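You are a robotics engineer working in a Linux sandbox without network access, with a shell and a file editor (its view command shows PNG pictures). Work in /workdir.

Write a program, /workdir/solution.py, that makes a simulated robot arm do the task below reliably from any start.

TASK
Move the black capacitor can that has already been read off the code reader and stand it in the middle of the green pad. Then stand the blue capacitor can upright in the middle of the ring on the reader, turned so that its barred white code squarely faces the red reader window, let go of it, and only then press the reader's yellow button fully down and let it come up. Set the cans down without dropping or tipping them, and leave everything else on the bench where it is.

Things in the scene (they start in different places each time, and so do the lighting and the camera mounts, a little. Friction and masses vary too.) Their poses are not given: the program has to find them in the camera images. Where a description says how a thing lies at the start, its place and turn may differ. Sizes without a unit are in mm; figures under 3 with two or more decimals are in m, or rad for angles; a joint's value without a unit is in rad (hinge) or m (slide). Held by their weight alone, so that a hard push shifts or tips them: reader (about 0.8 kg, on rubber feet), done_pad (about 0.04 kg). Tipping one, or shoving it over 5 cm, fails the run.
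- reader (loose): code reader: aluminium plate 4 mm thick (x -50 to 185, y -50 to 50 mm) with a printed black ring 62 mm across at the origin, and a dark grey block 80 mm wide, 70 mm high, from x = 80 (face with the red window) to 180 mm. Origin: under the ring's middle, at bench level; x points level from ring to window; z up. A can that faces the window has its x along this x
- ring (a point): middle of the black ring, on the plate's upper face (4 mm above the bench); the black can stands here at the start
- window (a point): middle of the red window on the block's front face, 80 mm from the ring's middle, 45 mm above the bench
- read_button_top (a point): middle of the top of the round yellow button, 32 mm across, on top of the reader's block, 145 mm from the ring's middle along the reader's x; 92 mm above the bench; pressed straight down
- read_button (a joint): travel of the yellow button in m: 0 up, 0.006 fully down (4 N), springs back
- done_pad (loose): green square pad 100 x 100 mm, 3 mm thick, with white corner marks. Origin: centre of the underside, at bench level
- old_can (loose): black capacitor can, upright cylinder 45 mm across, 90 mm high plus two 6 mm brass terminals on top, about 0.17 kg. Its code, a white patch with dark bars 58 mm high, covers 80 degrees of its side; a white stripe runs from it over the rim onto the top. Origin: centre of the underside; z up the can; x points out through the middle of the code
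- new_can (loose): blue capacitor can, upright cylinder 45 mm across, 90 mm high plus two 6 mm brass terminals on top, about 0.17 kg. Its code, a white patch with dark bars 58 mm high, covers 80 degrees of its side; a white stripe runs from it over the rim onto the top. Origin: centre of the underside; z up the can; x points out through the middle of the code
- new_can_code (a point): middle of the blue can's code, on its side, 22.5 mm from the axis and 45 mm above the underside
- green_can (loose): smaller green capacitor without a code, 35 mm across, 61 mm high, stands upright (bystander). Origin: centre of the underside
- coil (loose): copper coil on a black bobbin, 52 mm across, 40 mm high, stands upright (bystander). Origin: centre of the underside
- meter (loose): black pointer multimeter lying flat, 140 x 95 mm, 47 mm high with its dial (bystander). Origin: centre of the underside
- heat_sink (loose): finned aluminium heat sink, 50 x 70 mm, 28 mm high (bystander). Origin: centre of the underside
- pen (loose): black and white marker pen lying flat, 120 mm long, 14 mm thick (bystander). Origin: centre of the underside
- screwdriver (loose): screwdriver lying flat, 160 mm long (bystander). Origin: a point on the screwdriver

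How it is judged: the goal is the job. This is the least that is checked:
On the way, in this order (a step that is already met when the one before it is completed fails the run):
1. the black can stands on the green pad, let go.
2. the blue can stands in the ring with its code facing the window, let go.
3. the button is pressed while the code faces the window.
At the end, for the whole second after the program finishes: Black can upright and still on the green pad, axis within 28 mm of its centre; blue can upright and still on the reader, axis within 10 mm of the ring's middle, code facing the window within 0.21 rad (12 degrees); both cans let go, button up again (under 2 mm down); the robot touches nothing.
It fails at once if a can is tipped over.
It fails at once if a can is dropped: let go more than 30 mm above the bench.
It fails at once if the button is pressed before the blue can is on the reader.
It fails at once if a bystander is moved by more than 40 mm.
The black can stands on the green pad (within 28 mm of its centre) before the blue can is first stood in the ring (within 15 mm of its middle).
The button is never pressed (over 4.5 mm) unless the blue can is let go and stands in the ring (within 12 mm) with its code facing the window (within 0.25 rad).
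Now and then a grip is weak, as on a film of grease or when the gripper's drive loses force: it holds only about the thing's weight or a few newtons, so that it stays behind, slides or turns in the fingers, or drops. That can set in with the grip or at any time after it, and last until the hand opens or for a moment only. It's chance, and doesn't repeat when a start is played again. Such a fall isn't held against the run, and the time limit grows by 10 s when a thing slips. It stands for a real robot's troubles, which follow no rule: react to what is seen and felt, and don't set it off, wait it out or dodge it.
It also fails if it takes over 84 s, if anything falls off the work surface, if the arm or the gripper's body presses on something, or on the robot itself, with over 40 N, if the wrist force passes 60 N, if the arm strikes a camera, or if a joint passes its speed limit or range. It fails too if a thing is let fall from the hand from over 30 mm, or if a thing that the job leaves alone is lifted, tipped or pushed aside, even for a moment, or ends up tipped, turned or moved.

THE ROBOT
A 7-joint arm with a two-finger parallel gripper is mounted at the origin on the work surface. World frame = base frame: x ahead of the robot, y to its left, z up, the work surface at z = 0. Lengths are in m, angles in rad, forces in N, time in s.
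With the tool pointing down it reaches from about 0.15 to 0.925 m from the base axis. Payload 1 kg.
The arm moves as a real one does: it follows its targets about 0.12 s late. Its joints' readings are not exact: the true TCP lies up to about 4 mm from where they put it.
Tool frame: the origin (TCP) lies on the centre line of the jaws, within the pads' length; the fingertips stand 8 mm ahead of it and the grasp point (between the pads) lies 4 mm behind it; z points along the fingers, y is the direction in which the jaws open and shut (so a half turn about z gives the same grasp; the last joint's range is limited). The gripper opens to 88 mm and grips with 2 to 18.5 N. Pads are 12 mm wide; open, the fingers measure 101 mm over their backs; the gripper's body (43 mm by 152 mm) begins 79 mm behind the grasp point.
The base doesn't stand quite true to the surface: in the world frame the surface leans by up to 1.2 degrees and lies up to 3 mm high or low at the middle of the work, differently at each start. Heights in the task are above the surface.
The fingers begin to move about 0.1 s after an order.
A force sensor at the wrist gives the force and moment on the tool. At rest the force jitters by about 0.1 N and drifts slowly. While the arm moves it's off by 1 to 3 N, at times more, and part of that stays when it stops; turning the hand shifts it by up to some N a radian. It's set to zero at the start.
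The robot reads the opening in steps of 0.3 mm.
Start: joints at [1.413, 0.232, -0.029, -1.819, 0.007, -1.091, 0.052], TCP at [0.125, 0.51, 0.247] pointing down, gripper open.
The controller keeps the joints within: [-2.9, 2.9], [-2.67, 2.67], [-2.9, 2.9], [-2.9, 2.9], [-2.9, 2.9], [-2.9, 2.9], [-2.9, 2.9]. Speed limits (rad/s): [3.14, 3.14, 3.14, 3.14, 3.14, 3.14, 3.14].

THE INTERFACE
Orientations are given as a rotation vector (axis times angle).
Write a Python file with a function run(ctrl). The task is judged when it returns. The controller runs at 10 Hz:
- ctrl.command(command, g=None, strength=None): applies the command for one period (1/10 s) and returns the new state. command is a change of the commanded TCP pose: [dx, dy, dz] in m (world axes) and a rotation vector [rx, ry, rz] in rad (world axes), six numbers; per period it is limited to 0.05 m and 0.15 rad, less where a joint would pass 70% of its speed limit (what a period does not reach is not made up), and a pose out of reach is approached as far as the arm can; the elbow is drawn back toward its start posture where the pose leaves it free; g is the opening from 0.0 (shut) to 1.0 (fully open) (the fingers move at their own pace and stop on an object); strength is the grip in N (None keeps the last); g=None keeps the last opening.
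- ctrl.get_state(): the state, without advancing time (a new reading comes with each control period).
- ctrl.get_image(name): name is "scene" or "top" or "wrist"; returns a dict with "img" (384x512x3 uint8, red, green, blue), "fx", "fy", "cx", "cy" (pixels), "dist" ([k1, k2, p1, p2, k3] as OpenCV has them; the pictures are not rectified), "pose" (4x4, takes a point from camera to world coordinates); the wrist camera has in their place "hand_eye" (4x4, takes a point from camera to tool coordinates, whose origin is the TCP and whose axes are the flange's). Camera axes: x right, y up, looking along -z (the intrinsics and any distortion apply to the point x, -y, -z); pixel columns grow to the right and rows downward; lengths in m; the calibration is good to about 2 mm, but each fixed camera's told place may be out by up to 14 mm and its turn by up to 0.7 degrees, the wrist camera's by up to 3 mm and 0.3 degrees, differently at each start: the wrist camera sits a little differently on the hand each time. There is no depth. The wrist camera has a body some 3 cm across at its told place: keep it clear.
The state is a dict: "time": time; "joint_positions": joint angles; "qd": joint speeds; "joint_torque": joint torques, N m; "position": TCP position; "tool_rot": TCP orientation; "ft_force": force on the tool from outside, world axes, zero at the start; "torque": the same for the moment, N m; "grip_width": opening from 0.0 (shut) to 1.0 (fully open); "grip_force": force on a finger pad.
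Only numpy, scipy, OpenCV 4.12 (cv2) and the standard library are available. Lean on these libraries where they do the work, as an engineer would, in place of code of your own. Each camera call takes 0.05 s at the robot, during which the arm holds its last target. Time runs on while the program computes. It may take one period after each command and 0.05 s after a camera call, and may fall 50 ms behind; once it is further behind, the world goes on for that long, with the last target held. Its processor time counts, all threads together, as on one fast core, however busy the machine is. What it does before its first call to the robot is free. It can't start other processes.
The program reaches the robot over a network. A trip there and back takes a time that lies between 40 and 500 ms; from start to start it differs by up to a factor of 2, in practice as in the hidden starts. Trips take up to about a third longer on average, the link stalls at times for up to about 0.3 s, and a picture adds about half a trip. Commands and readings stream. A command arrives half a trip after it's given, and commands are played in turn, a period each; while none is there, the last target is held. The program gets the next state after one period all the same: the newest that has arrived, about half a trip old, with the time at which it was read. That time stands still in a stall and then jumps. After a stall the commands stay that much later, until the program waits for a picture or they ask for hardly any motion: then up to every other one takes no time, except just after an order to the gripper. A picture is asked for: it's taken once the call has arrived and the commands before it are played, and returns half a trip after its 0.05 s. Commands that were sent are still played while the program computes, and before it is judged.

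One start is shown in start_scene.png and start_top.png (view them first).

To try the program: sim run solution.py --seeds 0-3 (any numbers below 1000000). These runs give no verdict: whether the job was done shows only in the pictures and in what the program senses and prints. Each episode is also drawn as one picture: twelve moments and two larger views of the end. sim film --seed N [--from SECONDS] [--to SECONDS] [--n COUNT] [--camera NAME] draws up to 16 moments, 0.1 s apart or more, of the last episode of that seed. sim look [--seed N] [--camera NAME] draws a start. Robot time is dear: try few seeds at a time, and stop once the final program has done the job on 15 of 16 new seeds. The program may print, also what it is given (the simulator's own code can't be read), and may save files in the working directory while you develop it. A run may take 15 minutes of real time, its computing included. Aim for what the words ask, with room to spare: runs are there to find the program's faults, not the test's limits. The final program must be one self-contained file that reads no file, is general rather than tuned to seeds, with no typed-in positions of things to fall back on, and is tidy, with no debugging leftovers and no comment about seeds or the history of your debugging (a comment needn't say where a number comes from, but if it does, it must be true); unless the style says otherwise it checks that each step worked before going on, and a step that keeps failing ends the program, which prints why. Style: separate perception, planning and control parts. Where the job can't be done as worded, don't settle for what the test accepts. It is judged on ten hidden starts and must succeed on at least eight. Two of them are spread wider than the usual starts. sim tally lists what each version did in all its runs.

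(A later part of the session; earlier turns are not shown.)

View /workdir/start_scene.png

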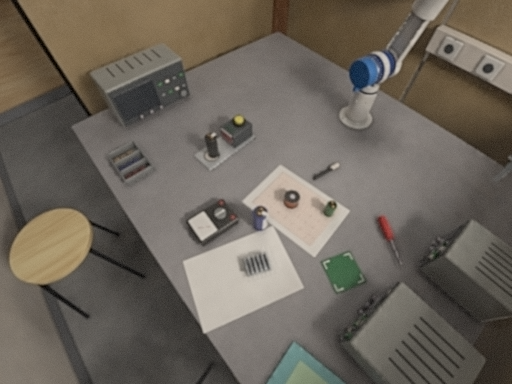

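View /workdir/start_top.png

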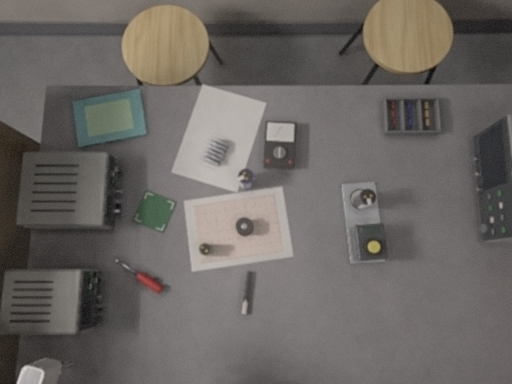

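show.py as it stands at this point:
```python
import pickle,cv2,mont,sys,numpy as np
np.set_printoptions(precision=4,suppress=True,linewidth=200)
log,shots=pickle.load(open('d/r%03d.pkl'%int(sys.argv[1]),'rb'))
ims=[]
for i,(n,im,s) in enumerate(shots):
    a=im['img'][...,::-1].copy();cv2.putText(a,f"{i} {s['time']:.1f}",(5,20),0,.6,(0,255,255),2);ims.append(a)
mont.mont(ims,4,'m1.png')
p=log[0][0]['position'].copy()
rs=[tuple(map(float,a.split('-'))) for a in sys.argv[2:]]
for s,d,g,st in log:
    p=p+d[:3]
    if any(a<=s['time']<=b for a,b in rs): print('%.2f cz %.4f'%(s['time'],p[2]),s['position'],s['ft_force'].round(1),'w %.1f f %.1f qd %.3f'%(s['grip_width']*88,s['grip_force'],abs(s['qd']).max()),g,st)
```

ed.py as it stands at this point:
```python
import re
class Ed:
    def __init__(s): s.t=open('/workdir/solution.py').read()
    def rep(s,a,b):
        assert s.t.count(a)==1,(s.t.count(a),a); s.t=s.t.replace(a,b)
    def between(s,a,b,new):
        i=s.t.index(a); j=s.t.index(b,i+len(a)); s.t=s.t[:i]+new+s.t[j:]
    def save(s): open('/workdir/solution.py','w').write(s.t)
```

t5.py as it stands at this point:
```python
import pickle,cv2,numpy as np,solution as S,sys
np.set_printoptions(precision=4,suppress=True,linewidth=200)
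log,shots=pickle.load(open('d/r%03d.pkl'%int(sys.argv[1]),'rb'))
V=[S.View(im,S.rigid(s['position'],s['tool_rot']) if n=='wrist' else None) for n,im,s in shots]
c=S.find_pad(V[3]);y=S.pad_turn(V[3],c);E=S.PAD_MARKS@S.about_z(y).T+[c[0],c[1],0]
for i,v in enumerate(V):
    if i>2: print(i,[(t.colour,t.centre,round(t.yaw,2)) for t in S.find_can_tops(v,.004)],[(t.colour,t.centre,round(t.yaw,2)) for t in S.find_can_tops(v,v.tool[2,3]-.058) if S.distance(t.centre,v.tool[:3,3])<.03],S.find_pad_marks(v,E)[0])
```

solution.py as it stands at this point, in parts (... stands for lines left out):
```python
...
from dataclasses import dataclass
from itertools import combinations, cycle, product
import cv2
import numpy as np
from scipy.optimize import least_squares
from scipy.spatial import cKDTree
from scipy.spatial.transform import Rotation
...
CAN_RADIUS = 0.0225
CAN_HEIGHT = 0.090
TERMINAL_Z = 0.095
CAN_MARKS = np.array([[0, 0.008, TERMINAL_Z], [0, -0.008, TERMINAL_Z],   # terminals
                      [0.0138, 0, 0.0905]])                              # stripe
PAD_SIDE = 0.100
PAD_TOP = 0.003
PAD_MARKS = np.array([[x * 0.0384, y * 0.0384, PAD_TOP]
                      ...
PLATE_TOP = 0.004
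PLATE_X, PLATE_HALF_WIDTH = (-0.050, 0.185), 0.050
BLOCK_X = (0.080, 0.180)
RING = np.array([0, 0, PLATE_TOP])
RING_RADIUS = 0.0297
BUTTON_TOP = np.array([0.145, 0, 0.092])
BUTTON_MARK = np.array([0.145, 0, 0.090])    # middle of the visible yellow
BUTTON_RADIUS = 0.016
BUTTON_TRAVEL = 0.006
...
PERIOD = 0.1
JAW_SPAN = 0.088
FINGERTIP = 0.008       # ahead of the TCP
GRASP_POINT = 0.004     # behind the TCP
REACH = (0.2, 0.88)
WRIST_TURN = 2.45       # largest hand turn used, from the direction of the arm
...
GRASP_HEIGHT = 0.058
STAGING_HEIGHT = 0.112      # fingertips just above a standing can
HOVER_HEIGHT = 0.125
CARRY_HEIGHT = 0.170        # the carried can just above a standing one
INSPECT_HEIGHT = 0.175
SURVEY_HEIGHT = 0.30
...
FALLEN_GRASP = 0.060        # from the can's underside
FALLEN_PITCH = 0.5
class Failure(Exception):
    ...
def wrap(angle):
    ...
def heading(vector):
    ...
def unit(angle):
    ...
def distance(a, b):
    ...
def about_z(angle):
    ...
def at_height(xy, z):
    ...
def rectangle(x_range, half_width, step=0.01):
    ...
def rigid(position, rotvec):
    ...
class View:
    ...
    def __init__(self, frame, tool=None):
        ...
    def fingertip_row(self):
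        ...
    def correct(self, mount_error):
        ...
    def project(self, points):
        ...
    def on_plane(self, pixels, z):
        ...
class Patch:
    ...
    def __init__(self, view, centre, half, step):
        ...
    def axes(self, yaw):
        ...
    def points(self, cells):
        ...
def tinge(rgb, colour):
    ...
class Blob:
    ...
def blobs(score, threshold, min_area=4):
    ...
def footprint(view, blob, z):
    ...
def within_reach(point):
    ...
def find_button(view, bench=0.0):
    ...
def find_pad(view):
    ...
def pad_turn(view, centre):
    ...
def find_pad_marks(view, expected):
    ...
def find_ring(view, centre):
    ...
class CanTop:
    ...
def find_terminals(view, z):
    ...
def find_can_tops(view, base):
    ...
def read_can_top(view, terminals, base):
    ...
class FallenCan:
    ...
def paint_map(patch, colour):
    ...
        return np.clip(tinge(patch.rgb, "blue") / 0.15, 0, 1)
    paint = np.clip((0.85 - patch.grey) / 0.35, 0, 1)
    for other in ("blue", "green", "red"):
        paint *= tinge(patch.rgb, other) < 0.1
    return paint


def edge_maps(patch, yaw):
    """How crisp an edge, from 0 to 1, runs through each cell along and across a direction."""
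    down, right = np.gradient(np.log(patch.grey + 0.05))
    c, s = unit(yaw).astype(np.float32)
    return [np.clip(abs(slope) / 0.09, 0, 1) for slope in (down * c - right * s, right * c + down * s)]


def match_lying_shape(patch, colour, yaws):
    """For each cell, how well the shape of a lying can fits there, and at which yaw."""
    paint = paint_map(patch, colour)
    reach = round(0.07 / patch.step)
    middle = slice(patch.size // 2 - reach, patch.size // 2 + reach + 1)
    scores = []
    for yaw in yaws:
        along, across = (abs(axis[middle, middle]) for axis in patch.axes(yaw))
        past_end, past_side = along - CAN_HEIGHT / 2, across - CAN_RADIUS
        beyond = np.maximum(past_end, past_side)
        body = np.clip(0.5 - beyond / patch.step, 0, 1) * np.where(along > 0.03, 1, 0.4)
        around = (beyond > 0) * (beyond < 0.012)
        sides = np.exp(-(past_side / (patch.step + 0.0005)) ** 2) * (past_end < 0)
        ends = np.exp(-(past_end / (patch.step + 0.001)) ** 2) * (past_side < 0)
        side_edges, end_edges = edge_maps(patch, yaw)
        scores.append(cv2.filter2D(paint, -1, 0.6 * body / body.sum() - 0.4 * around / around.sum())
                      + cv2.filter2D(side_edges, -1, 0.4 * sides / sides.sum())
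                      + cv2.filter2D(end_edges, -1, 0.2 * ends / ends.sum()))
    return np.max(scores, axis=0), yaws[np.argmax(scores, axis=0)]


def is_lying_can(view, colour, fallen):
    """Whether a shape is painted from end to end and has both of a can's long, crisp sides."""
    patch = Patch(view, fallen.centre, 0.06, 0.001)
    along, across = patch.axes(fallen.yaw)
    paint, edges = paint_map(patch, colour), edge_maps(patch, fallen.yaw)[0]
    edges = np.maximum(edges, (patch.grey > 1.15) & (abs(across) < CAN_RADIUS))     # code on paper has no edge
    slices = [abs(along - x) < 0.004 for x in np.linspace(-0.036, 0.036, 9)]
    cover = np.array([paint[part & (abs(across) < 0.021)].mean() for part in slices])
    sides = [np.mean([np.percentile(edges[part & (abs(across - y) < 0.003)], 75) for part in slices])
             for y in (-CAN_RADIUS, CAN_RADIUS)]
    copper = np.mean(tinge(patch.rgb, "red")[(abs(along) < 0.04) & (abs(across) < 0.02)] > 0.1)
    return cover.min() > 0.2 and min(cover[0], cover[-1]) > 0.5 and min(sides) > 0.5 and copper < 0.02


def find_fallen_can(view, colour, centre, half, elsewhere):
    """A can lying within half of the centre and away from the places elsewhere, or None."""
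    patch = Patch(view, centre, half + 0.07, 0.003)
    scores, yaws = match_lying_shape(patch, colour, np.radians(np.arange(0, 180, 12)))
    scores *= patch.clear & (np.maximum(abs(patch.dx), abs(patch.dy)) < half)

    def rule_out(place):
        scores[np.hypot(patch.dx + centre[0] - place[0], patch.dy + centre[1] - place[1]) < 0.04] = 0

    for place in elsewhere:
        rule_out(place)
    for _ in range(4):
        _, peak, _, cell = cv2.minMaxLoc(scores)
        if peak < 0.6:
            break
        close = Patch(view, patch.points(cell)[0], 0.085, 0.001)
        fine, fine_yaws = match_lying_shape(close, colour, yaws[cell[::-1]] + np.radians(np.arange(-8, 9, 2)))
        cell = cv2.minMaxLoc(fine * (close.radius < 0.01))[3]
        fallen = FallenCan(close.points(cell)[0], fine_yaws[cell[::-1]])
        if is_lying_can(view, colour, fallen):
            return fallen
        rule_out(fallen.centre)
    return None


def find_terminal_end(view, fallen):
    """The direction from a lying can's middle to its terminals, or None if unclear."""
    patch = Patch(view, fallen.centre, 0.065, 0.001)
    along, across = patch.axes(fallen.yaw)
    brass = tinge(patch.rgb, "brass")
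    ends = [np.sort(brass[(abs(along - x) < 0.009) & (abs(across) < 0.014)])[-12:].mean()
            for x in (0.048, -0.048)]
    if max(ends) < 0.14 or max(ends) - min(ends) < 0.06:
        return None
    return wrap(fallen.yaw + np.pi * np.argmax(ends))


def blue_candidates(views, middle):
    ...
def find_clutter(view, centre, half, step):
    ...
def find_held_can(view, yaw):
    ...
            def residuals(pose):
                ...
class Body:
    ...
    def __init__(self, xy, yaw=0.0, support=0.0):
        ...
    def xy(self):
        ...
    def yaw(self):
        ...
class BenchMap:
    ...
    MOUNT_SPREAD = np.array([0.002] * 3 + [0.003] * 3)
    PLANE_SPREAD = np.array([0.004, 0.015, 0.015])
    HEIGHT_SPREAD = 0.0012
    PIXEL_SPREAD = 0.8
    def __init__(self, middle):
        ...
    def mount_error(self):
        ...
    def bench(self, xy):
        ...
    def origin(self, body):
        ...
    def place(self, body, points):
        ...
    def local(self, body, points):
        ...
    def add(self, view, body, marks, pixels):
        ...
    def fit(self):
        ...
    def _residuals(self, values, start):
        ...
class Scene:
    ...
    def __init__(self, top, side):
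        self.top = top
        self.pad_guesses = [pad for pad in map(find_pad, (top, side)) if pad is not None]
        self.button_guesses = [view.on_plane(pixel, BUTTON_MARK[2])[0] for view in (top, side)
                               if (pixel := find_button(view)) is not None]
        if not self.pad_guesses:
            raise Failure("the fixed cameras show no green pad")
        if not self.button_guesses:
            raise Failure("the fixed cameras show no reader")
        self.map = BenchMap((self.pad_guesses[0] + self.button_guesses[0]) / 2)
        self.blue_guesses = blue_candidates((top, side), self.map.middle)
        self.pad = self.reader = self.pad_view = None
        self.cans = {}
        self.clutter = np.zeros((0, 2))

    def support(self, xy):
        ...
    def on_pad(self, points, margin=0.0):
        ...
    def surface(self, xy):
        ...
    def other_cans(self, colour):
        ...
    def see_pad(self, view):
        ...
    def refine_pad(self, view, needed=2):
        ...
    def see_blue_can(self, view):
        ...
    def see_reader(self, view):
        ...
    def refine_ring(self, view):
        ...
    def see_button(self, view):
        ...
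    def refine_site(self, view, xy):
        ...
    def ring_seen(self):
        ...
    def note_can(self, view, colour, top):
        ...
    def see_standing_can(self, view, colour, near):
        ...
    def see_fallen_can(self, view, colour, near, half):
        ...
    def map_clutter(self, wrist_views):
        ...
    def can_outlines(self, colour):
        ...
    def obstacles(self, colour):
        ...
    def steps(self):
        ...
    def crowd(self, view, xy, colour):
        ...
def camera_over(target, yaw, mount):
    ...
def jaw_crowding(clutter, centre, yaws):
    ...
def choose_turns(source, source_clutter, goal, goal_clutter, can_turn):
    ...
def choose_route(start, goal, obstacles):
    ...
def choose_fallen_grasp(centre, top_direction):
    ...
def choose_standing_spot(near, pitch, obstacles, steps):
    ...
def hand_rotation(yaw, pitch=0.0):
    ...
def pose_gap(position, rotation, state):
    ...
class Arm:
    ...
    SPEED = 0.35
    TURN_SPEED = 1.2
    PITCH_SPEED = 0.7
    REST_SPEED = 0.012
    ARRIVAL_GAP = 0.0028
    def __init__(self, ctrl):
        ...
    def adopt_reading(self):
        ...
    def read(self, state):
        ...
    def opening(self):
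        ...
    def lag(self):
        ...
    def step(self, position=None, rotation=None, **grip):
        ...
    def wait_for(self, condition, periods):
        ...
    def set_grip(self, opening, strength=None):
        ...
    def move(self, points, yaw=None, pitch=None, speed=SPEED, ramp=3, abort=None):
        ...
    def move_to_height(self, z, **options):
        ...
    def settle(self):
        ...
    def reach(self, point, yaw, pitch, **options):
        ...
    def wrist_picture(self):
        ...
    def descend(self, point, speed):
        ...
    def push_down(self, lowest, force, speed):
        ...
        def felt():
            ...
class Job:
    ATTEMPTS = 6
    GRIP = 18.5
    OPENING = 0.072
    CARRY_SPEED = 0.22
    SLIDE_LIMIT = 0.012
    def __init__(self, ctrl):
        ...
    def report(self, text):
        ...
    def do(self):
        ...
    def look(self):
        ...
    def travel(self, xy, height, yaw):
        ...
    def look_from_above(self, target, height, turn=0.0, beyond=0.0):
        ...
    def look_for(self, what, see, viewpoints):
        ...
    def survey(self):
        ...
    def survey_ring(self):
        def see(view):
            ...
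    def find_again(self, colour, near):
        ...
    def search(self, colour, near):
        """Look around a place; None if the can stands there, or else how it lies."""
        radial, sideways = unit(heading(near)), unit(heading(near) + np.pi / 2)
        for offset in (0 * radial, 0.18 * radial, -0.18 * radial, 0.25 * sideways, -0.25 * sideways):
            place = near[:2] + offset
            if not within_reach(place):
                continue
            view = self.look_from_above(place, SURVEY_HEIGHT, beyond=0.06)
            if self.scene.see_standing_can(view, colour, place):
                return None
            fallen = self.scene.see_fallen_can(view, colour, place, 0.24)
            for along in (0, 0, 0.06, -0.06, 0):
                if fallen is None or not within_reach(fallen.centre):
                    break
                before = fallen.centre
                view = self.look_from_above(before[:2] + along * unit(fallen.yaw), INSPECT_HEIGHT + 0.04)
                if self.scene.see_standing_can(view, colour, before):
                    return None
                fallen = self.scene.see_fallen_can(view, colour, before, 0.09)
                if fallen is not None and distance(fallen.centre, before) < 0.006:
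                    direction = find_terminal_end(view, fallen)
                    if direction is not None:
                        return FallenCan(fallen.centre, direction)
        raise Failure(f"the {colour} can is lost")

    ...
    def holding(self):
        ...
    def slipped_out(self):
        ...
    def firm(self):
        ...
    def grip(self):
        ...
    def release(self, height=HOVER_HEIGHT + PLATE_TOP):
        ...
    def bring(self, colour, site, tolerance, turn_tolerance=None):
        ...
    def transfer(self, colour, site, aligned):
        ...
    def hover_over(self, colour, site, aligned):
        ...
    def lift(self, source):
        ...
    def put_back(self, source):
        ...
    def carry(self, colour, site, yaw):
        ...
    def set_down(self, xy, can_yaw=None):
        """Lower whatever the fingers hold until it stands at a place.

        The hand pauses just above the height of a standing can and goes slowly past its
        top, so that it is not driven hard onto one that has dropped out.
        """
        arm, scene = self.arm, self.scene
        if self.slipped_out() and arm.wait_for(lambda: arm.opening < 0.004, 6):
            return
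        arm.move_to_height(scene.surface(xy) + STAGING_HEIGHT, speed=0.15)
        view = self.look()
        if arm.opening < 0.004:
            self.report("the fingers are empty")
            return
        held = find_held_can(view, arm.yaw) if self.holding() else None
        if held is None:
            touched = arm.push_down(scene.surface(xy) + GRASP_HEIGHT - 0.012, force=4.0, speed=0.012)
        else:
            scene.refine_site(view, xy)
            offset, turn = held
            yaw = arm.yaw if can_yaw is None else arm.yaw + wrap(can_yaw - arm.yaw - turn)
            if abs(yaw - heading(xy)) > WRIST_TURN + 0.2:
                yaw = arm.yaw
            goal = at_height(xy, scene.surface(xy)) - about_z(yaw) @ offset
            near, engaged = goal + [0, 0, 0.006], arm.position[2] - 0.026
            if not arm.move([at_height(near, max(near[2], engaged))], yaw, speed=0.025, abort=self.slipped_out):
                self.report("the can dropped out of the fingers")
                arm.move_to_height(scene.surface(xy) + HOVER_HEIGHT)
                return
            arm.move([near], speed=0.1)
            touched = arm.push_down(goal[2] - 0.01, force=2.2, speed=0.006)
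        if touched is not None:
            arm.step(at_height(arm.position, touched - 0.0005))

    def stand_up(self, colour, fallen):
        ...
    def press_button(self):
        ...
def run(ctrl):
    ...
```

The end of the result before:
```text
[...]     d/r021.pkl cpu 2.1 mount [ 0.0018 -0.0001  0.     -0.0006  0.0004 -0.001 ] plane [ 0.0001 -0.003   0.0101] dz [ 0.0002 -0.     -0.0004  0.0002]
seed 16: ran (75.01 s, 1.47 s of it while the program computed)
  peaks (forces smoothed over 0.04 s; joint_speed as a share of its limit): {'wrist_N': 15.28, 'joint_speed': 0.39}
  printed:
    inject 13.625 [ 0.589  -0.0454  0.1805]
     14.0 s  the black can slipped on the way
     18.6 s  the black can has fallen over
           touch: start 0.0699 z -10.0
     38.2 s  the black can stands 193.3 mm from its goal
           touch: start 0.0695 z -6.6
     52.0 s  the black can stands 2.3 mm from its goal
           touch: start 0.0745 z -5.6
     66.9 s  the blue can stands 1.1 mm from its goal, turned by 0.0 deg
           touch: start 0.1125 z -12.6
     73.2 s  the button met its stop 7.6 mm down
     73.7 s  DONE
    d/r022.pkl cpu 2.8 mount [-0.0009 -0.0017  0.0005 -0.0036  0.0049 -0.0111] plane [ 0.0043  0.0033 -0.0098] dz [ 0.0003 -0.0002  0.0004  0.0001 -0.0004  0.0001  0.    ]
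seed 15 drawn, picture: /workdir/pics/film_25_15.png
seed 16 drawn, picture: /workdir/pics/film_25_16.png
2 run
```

```bash
cd /workdir; python3 - <<'E'
import pickle,cv2,numpy as np,solution as S,mont
ims=[]
for r,t in((20,30),(21,13.5)):
    log,shots=pickle.load(open('d/r%03d.pkl'%r,'rb'))
    for i,(n,im,s) in enumerate(shots):
        if s['time']>t:
            a=im['img'][...,::-1].copy();cv2.putText(a,f"{r}:{i} {s['time']:.1f}",(5,20),0,.6,(0,255,255),2);ims.append(a)
mont.mont(ims,4,'m1.png')
E
```

View /workdir/m1.png

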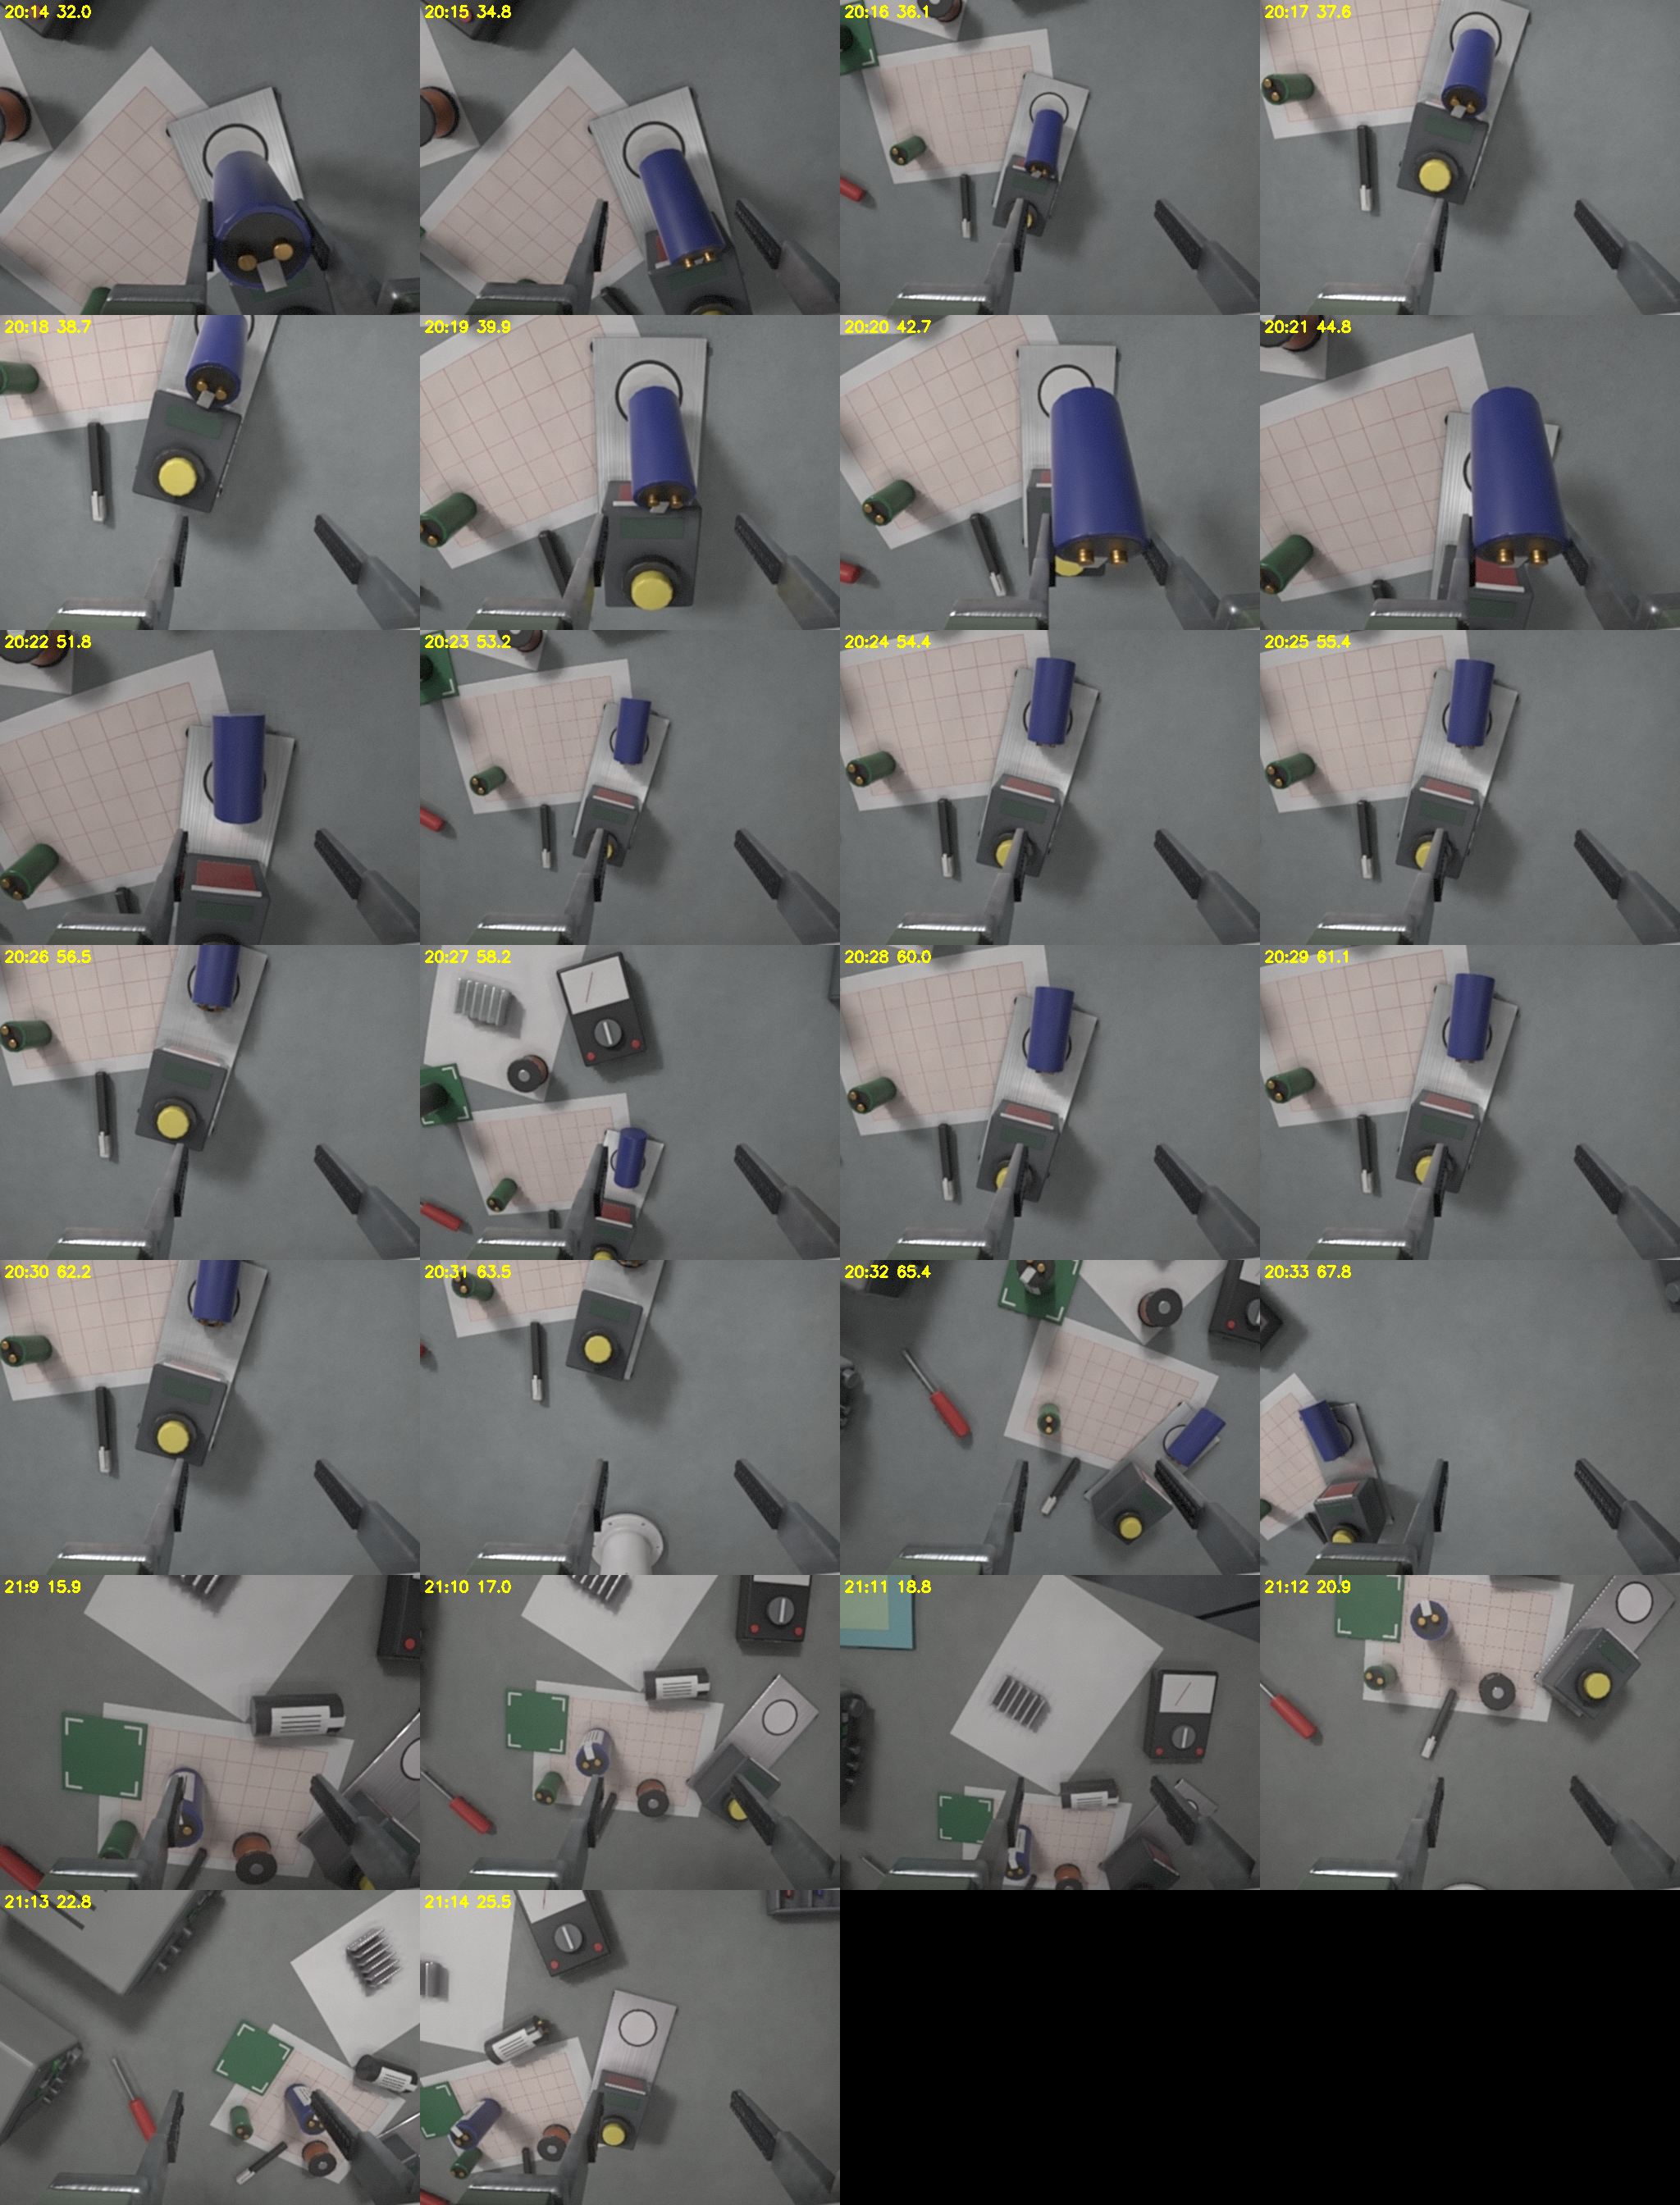

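```bash
cd /workdir; python3 show.py 20 32.3-34.2; cat > t7.py <<'E'
import pickle,cv2,numpy as np,sys,types
np.set_printoptions(precision=3,suppress=True,linewidth=200)
src=open('solution.py').read()
src=src.replace("        if peak < ","        print(' peak %.2f'%peak,end='')\n        if peak < ").replace("    return cover.min()","    print('  ',fallen.centre[:2],cover.round(2),np.round(sides,2),round(copper,3))\n    return cover.min()").replace("    if max(ends) <","    print('   ends',np.round(ends,3))\n    if max(ends) <")
S=types.ModuleType('S');sys.modules['S']=S;exec(src,S.__dict__)
L=[(21,(9,10,13,14),'black'),(20,(23,24,25,28,29,32),'blue'),(1,(10,11),'blue'),(5,(-2,),'black'),(6,(-3,),'black'),(8,(10,11),'black')]
if len(sys.argv)>1: L=[(1,(4,11,14),'black'),(0,(4,6,13),'black'),(20,(27,31,32),'black'),(21,(12,),'black')]
for r,idx,col in L:
    log,shots=pickle.load(open('d/r%03d.pkl'%r,'rb'))
    for i in idx:
        n,im,s=shots[i];v=S.View(im,S.rigid(s['position'],s['tool_rot']))
        f=S.find_fallen_can(v,col,S.at_height(s['position'],.0225),.24,[])
        print('=>',r,i,col,f and f.centre,f and S.find_terminal_end(v,f))
E
python3 t7.py
```

```text
32.35 cz 0.1160 [0.507  0.0064 0.1192] [ 0.   0.2 -1.4] w 44.6 f 18.5 qd 0.068 None None
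32.45 cz 0.1136 [0.507  0.0064 0.1181] [ 0.3  0.2 -1.2] w 44.6 f 18.5 qd 0.070 0.56 None
32.55 cz 0.1112 [0.5071 0.0063 0.1169] [ 0.1  0.4 -0.9] w 45.2 f 0.4 qd 0.066 None None
32.58 cz 0.1089 [0.5073 0.0063 0.1165] [0.1 0.7 0. ] w 47.2 f 0.0 qd 0.066 None None
32.76 cz 0.1065 [0.5073 0.0061 0.1123] [-0.2  0.5 -0. ] w 49.2 f 0.0 qd 0.066 None None
32.85 cz 0.1101 [0.507  0.0061 0.1101] [0.1 0.6 0.1] w 49.2 f 0.0 qd 0.045 0.0 None
32.96 cz 0.1196 [0.5067 0.006  0.1082] [-0.1  0.5 -0. ] w 49.2 f 0.0 qd 0.054 None None
33.05 cz 0.1291 [0.5061 0.0059 0.1086] [-0.2  0.  -0.1] w 41.6 f 0.0 qd 0.109 None None
33.16 cz 0.1327 [0.5049 0.0058 0.1155] [ 0.5  0.5 -0.3] w 22.9 f 0.0 qd 0.183 None None
33.24 cz 0.1327 [0.5059 0.0058 0.1238] [-0.2  0.6  0.7] w 7.6 f 0.0 qd 0.157 0.8181818181818181 None
33.35 cz 0.1327 [0.507  0.006  0.1312] [-0.   0.7  0.2] w 0.7 f 0.0 qd 0.071 None None
33.45 cz 0.1327 [0.5069 0.006  0.1329] [-0.1  0.4  0.4] w 8.0 f 0.0 qd 0.050 None None
33.55 cz 0.1327 [0.507  0.0061 0.1331] [-0.1  0.3  0. ] w 25.3 f 0.0 qd 0.048 None None
33.66 cz 0.1327 [0.5074 0.0061 0.1332] [-0.   0.6  0.2] w 45.2 f 0.0 qd 0.046 None None
33.73 cz 0.1327 [0.5076 0.0061 0.1334] [0.3 0.5 0.1] w 59.2 f 0.0 qd 0.045 None None
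33.85 cz 0.1327 [0.5072 0.006  0.1333] [0.3 0.3 0.3] w 70.8 f 0.0 qd 0.043 None None
33.95 cz 0.1327 [0.5069 0.006  0.1332] [0.2 0.2 0.1] w 71.8 f 0.0 qd 0.041 None None
34.04 cz 0.1327 [0.5068 0.006  0.1331] [0.1 0.3 0.1] w 71.8 f 0.0 qd 0.039 None None
34.15 cz 0.1327 [0.5067 0.006  0.1331] [0.3 0.5 0.2] w 72.2 f 0.0 qd 0.037 None None
 peak 0.94   [0.761 0.035] [1.   0.66 0.77 1.   1.   0.99 0.97 0.95 0.92] [1.   0.77] 0.065
 peak 0.71   [0.637 0.102] [0.52 0.25 0.24 0.23 0.22 0.21 0.2  0.26 0.71] [0.93 1.  ] 0.0
 peak 0.53=> 21 9 black None None
 peak 0.80   [0.759 0.028] [0.91 0.88 0.58 0.86 0.99 0.99 0.99 0.99 0.99] [0.5 1. ] 0.078
 peak 0.76   [ 0.774 -0.03 ] [0.87 0.87 0.57 0.72 0.55 0.5  0.56 0.85 1.  ] [0.97 0.54] 0.08
 peak 0.74   [ 0.733 -0.002] [0.92 0.94 0.94 0.94 0.93 0.79 0.57 0.74 0.72] [0.64 0.84] 0.064
 peak 0.65   [0.636 0.105] [0.44 0.14 0.14 0.13 0.12 0.1  0.1  0.11 0.49] [0.86 0.9 ] 0.0
=> 21 10 black None None
 peak 0.89   [0.627 0.498] [0.91 0.84 0.67 0.89 0.84 0.86 0.86 0.82 0.82] [0.46 0.77] 0.0
 peak 0.81   [0.559 0.498] [0.78 0.82 0.79 0.66 0.89 0.86 0.68 0.9  0.9 ] [0.36 0.86] 0.0
 peak 0.73   [0.322 0.539] [0.37 0.48 0.66 0.91 0.85 0.69 0.51 0.78 0.97] [0.78 0.33] 0.0
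 peak 0.69   [0.527 0.499] [0.62 0.7  0.75 0.77 0.78 0.82 0.65 0.83 0.86] [0.3  0.88] 0.0
=> 21 13 black None None
 peak 0.72   [ 0.746 -0.026] [0.67 0.78 0.53 0.59 0.75 0.77 0.75 0.7  0.64] [0.52 0.64] 0.06
 peak 0.72   [ 0.792 -0.341] [0.82 0.66 0.59 0.77 0.59 0.79 0.7  0.56 0.79] [1.   0.79] 0.029
 peak 0.68   [ 0.784 -0.04 ] [0.81 0.67 0.53 0.76 0.8  0.79 0.74 0.71 0.68] [0.75 0.4 ] 0.069
 peak 0.55=> 21 14 black None None
 peak 1.00   [0.528 0.004] [1. 1. 1. 1. 1. 1. 1. 1. 1.] [0.98 0.99] 0.0
   ends [ 0.008 -0.012]
=> 20 23 blue [0.528 0.004 0.022] None
 peak 0.98   [0.532 0.002] [1. 1. 1. 1. 1. 1. 1. 1. 1.] [1. 1.] 0.0
   ends [ 0.087 -0.01 ]
=> 20 24 blue [0.532 0.002 0.022] None
 peak 0.97   [0.531 0.002] [1. 1. 1. 1. 1. 1. 1. 1. 1.] [1. 1.] 0.0
   ends [ 0.078 -0.008]
=> 20 25 blue [0.531 0.002 0.022] None
 peak 0.98   [0.53  0.003] [1. 1. 1. 1. 1. 1. 1. 1. 1.] [1.   0.98] 0.0
   ends [ 0.048 -0.01 ]
=> 20 28 blue [0.53  0.003 0.022] None
 peak 0.98   [0.531 0.002] [1. 1. 1. 1. 1. 1. 1. 1. 1.] [1. 1.] 0.0
   ends [ 0.065 -0.006]
=> 20 29 blue [0.531 0.002 0.022] None
 peak 0.88   [0.523 0.004] [1. 1. 1. 1. 1. 1. 1. 1. 1.] [0.98 0.45] 0.0
 peak 0.61   [0.491 0.008] [0.08 0.   0.42 1.   1.   1.   1.   1.   1.  ] [0.3  0.85] 0.0
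 peak 0.47=> 20 32 blue None None
 peak 0.88   [0.603 0.115] [1.   0.74 0.61 0.61 0.61 0.61 0.61 0.61 0.79] [0.96 1.  ] 0.0
   ends [0.074 0.104]
=> 1 10 blue [0.603 0.115 0.022] None
 peak 0.92   [0.603 0.115] [1.   0.72 0.62 0.61 0.61 0.61 0.61 0.62 0.86] [0.9 1. ] 0.0
   ends [0.061 0.104]
=> 1 11 blue [0.603 0.115 0.022] None
 peak 0.89   [ 0.525 -0.099] [0.91 0.91 0.91 0.91 0.9  0.89 0.89 0.88 0.88] [1. 1.] 0.0
   ends [0.17  0.032]
=> 5 -2 black [ 0.525 -0.099  0.022] 1.5707963267948966
 peak 0.85   [0.603 0.011] [0.95 0.94 0.92 0.92 0.91 0.89 0.88 0.87 0.87] [1.   0.99] 0.0
   ends [0.269 0.05 ]
=> 6 -3 black [0.603 0.011 0.022] 1.43116998663535
 peak 0.88   [ 0.586 -0.093] [0.89 0.89 0.89 0.89 0.88 0.88 0.87 0.86 0.84] [0.59 1.  ] 0.0
   ends [0.133 0.03 ]
=> 8 10 black [ 0.586 -0.093  0.022] None
 peak 0.92   [ 0.586 -0.096] [0.92 0.92 0.93 0.93 0.93 0.93 0.93 0.93 0.92] [0.99 1.  ] 0.0
   ends [0.274 0.03 ]
=> 8 11 black [ 0.586 -0.096  0.022] 1.5009831567151233
```

```bash
cd /workdir; python3 - <<'E'
from ed import Ed
e=Ed()
e.rep('''def edge_maps''','''def code_map(patch):
    """How much each cell looks like a can's white code, from 0 to 1."""
    return np.clip((patch.grey - 1.05) / 0.2, 0, 1)


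def edge_maps''')
e.rep('''    paint = paint_map(patch, colour)
    reach''','''    paint = paint_map(patch, colour)
    solid = np.maximum(paint, code_map(patch))
    reach''')
e.rep('''        body = np.clip(0.5 - beyond / patch.step, 0, 1) * np.where(along > 0.03, 1, 0.4)
''','''        body = np.clip(0.5 - beyond / patch.step, 0, 1)
        bands = body * (along > 0.03)       # painted all round, beyond the code
''')
e.rep('''0.6 * body / body.sum() - 0.4 * around / around.sum())
''','''0.4 * bands / bands.sum() - 0.4 * around / around.sum())
                      + cv2.filter2D(solid, -1, 0.2 * body / body.sum())
''')
e.between("def is_lying_can","def find_fallen_can",'''def is_lying_can(view, colour, fallen):
    """Whether a shape is paint and code from end to end, with both of a can's long, crisp sides."""
    patch = Patch(view, fallen.centre, 0.06, 0.001)
    along, across = patch.axes(fallen.yaw)
    paint, code, edges = paint_map(patch, colour), code_map(patch), edge_maps(patch, fallen.yaw)[0]
    inside = abs(across) < 0.021
    painted, solid, sides = [], [], []
    for x in np.linspace(-0.036, 0.036, 9):
        part = abs(along - x) < 0.004
        painted.append(paint[part & inside].mean())
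        solid.append(np.maximum(paint, code)[part & inside].mean())
        # Where the code lies against white paper it shows no edge.
        outline = np.maximum(edges, code * inside) if painted[-1] > 0.3 else edges
        sides.append([np.percentile(outline[part & (abs(across - y) < 0.004)], 80)
                      for y in (-CAN_RADIUS, CAN_RADIUS)])
    copper = np.mean(tinge(patch.rgb, "red")[inside & (abs(along) < 0.04)] > 0.1)
    return (min(solid) > 0.4 and min(painted[0], painted[-1]) > 0.35
            and np.mean(sides, axis=0).min() > 0.55 and copper < 0.02)


''')
e.rep("    for _ in range(4):\n        _, peak","    for _ in range(6):\n        _, peak")
e.rep('''    brass = tinge(patch.rgb, "brass")
    ends =''','''    brass = cv2.morphologyEx(tinge(patch.rgb, "brass").clip(0), cv2.MORPH_TOPHAT, np.ones((13, 13)))
    ends =''')
e.rep("max(ends) < 0.14 or max(ends) - min(ends) < 0.06","max(ends) < 0.06 or max(ends) < 2.5 * min(ends)")
e.between("            for along in (0, 0, 0.06",'''        raise Failure(f"the {colour} can is lost")''','''            for along in (0, 0.09, -0.09, 0, 0):
                if fallen is None or not within_reach(fallen.centre):
                    break
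                before = fallen.centre
                crosswise = wrap(2 * (fallen.yaw - heading(before)) + np.pi) / 2
                view = self.look_from_above(before[:2] + along * unit(fallen.yaw), INSPECT_HEIGHT + 0.04,
                                            crosswise, beyond=0.02)
                if self.scene.see_standing_can(view, colour, before):
                    return None
                fallen = self.scene.see_fallen_can(view, colour, before, 0.09)
                if fallen is not None and distance(fallen.centre, before) < 0.007:      # not rolling
                    direction = find_terminal_end(view, fallen)
                    if direction is not None:
                        return FallenCan(fallen.centre, direction)
''')
e.rep('''                arm.move_to_height(scene.surface(xy) + HOVER_HEIGHT)
''','''                arm.step(arm.position + [0, 0, 0.008], g=self.OPENING / JAW_SPAN)
''')
e.rep("        self.top = top\n","        self.top = top\n")
e.save()
E
sed -i 's/    return cover.min()","    print.*cover.min()").replace/    return (min(solid)","    print(\\"  \\",fallen.centre[:2],np.round(painted,1),round(min(solid),2),np.mean(sides,0).round(2),round(copper,3))\\n    return (min(solid)").replace/' t7.py; python3 t7.py; echo; python3 t7.py x
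```

```text
 peak 0.94   [0.761 0.035] [1.  0.7 0.8 1.  1.  1.  1.  0.9 0.9] 0.66 [1.  0.8] 0.062
 peak 0.84   [0.637 0.102] [0.5 0.3 0.2 0.2 0.2 0.2 0.2 0.3 0.7] 0.71 [0.93 0.96] 0.0
   ends [0.015 0.008]
=> 21 9 black [0.637 0.102 0.022] None
 peak 0.80   [ 0.774 -0.03 ] [0.9 0.9 0.6 0.7 0.6 0.5 0.6 0.9 1. ] 0.57 [0.97 0.58] 0.079
 peak 0.80   [0.759 0.028] [0.9 0.9 0.6 0.9 1.  1.  1.  1.  1. ] 0.58 [0.52 1.  ] 0.075
 peak 0.79   [0.636 0.105] [0.4 0.1 0.1 0.1 0.1 0.1 0.1 0.1 0.5] 0.49 [0.86 0.89] 0.0
   ends [0.    0.104]
=> 21 10 black [0.636 0.105 0.022] -1.2566370614359172
 peak 0.89   [0.627 0.498] [0.9 0.8 0.7 0.9 0.8 0.9 0.9 0.8 0.8] 0.67 [0.46 0.79] 0.0
 peak 0.82   [0.559 0.498] [0.8 0.8 0.8 0.7 0.9 0.9 0.7 0.9 0.9] 0.66 [0.37 0.84] 0.0
 peak 0.72   [0.323 0.539] [0.4 0.5 0.6 0.9 0.9 0.7 0.5 0.7 1. ] 0.37 [0.78 0.35] 0.0
 peak 0.69   [0.527 0.499] [0.6 0.7 0.8 0.8 0.8 0.8 0.7 0.8 0.9] 0.62 [0.31 0.88] 0.0
 peak 0.61   [0.621 0.163] [0.9 0.7 0.6 0.6 0.2 0.  0.  0.  0. ] 0.64 [0.34 0.92] 0.0
 peak 0.60=> 21 13 black None None
 peak 0.72   [ 0.746 -0.025] [0.7 0.8 0.5 0.6 0.8 0.8 0.8 0.7 0.6] 0.52 [0.57 0.64] 0.061
 peak 0.71   [ 0.792 -0.341] [0.8 0.7 0.6 0.8 0.6 0.8 0.7 0.6 0.8] 0.56 [1.   0.78] 0.032
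 peak 0.68   [ 0.784 -0.04 ] [0.8 0.7 0.5 0.8 0.8 0.8 0.7 0.7 0.7] 0.53 [0.75 0.42] 0.065
 peak 0.67   [0.64  0.105] [0.5 0.2 0.1 0.  0.  0.  0.  0.  0. ] 0.58 [0.82 0.61] 0.001
 peak 0.60=> 21 14 black None None
 peak 1.00   [0.528 0.004] [1. 1. 1. 1. 1. 1. 1. 1. 1.] 1.0 [0.99 1.  ] 0.0
   ends [0.008 0.   ]
=> 20 23 blue [0.528 0.004 0.022] None
 peak 0.98   [0.532 0.002] [1. 1. 1. 1. 1. 1. 1. 1. 1.] 1.0 [1. 1.] 0.0
   ends [0.087 0.   ]
=> 20 24 blue [0.532 0.002 0.022] 3.0019663134302466
 peak 0.97   [0.531 0.002] [1. 1. 1. 1. 1. 1. 1. 1. 1.] 1.0 [1. 1.] 0.0
   ends [0.078 0.   ]
=> 20 25 blue [0.531 0.002 0.022] 3.0019663134302466
 peak 0.98   [0.53  0.003] [1. 1. 1. 1. 1. 1. 1. 1. 1.] 1.0 [1.   0.98] 0.0
   ends [0.048 0.   ]
=> 20 28 blue [0.53  0.003 0.022] None
 peak 0.98   [0.531 0.002] [1. 1. 1. 1. 1. 1. 1. 1. 1.] 1.0 [1.   0.99] 0.0
   ends [0.065 0.   ]
=> 20 29 blue [0.531 0.002 0.022] 3.0019663134302466
 peak 0.87   [0.523 0.004] [1. 1. 1. 1. 1. 1. 1. 1. 1.] 1.0 [0.98 0.45] 0.0
 peak 0.60=> 20 32 blue None None
 peak 0.95   [0.603 0.115] [1.  0.7 0.6 0.6 0.6 0.6 0.6 0.6 0.8] 0.8 [0.96 1.  ] 0.0
   ends [0.053 0.013]
=> 1 10 blue [0.603 0.115 0.022] None
 peak 0.99   [0.603 0.115] [1.  0.7 0.6 0.6 0.6 0.6 0.6 0.6 0.9] 0.8 [0.9 1. ] 0.0
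   ends [0.04 0.01]
=> 1 11 blue [0.603 0.115 0.022] None
 peak 0.88   [ 0.525 -0.099] [0.9 0.9 0.9 0.9 0.9 0.9 0.9 0.9 0.9] 0.88 [1. 1.] 0.0
   ends [0.151 0.012]
=> 5 -2 black [ 0.525 -0.099  0.022] 1.5707963267948966
 peak 0.85   [0.603 0.011] [0.9 0.9 0.9 0.9 0.9 0.9 0.9 0.9 0.9] 0.87 [1.   0.99] 0.0
   ends [0.269 0.039]
=> 6 -3 black [0.603 0.011 0.022] 1.43116998663535
 peak 0.87   [ 0.586 -0.093] [0.9 0.9 0.9 0.9 0.9 0.9 0.9 0.9 0.8] 0.84 [0.74 1.  ] 0.0
   ends [0.109 0.01 ]
=> 8 10 black [ 0.586 -0.093  0.022] 1.466076571675237
 peak 0.92   [ 0.586 -0.096] [0.9 0.9 0.9 0.9 0.9 0.9 0.9 0.9 0.9] 0.92 [0.99 1.  ] 0.0
   ends [0.251 0.01 ]
=> 8 11 black [ 0.586 -0.096  0.022] 1.5009831567151233

 peak 0.67   [ 0.482 -0.229] [0.7 0.4 0.4 0.6 0.5 0.  0.  0.  0. ] 0.66 [1.   0.32] 0.073
 peak 0.66   [ 0.529 -0.267] [0.1 0.  0.  0.1 0.  0.  0.4 0.8 0.7] 0.63 [0.73 0.62] 0.035
 peak 0.65   [ 0.39  -0.267] [0.6 0.6 0.7 0.8 0.6 0.3 0.4 0.4 0.4] 0.28 [1.   0.46] 0.0
 peak 0.64   [ 0.351 -0.246] [0.6 0.8 0.7 0.2 0.2 0.2 0.3 0.4 0.2] 0.22 [0.64 0.91] 0.0
 peak 0.59=> 1 4 black None None
 peak 0.75   [0.38 0.2 ] [0.6 0.7 0.5 0.3 0.6 0.6 0.4 0.5 0.6] 0.28 [0.85 0.65] 0.124
 peak 0.72   [0.388 0.137] [0.8 0.4 0.  0.  0.  0.1 0.5 0.6 0.7] 0.04 [0.97 0.35] 0.0
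 peak 0.63   [0.446 0.036] [0.  0.  0.  0.  0.  0.  0.  0.1 0.1] 0.84 [0.71 1.  ] 0.004
 peak 0.61   [0.367 0.102] [0.5 0.6 0.6 0.4 0.4 0.4 0.4 0.4 0.4] 0.37 [0.61 0.4 ] 0.0
 peak 0.58=> 1 11 black None None
 peak 0.75   [0.383 0.135] [0.7 0.2 0.  0.  0.  0.2 0.5 0.5 0.7] 0.01 [0.94 0.44] 0.0
 peak 0.70   [ 0.382 -0.202] [0.9 0.9 0.8 0.8 0.7 0.7 0.6 0.6 0.5] 0.6 [1.   0.69] 0.0
   ends [0.    0.001]
=> 1 14 black [ 0.382 -0.202  0.022] None
 peak 0.77   [0.317 0.547] [0.8 0.8 0.8 0.9 0.6 0.7 0.7 0.6 0.6] 0.55 [0.57 1.  ] 0.0
   ends [0.006 0.012]
=> 0 4 black [0.317 0.547 0.022] None
 peak 0.56=> 0 6 black None None
 peak 0.51=> 0 13 black None None
 peak 0.78   [0.651 0.154] [0.5 0.6 0.4 0.3 0.7 1.  0.6 0.6 0.9] 0.33 [0.74 0.81] 0.036
 peak 0.74   [0.714 0.064] [0.8 0.8 0.6 0.8 0.7 0.6 0.7 0.9 0.9] 0.58 [0.57 0.95] 0.08
 peak 0.74   [ 0.732 -0.001] [0.9 0.7 0.5 0.9 1.  1.  1.  1.  1. ] 0.52 [0.64 0.54] 0.082
 peak 0.71   [0.686 0.014] [0.6 0.8 0.7 0.8 0.9 0.9 0.9 0.9 0.9] 0.64 [0.66 0.42] 0.021
 peak 0.66   [0.776 0.082] [0.9 1.  0.2 0.1 0.1 0.1 0.1 0.1 0.1] 0.79 [0.2 1. ] 0.0
 peak 0.64   [0.763 0.008] [1.  1.  1.  1.  1.  0.9 0.5 0.5 0.5] 0.89 [0.68 0.73] 0.0
   ends [0.017 0.019]
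=> 20 27 black [0.763 0.008 0.022] None
 peak 0.78   [0.35  0.052] [1.  1.  0.9 0.5 0.4 0.4 0.5 0.8 0.7] 0.69 [0.71 0.92] 0.0
   ends [0.    0.008]
=> 20 31 black [0.35  0.052 0.022] None
 peak 0.75   [0.712 0.068] [1.  0.7 0.6 1.  1.  1.  1.  1.  1. ] 0.56 [0.25 1.  ] 0.084
 peak 0.75   [0.646 0.151] [0.3 0.3 0.3 0.5 0.8 0.9 0.6 0.7 0.9] 0.31 [0.58 0.85] 0.023
 peak 0.65   [0.6  0.32] [0.3 0.1 0.  0.  0.1 0.3 0.7 0.5 0.4] 0.0 [0.86 0.84] 0.048
 peak 0.64   [0.666 0.028] [0.7 0.7 0.7 0.7 0.7 0.7 0.7 0.6 0.5] 0.5 [0.91 0.5 ] 0.0
 peak 0.62   [0.688 0.15 ] [0.  0.  0.  0.  0.5 1.  0.6 0.6 1. ] 0.62 [0.57 0.88] 0.001
 peak 0.56=> 20 32 black None None
 peak 0.63   [0.435 0.098] [0.6 0.4 0.3 0.5 0.4 0.  0.  0.  0. ] 0.55 [0.5  0.95] 0.001
 peak 0.62   [ 0.526 -0.045] [0.6 0.6 0.6 0.5 0.7 0.6 0.5 0.5 0.7] 0.53 [0.69 0.56] 0.0
   ends [0. 0.]
=> 21 12 black [ 0.526 -0.045  0.022] None
```

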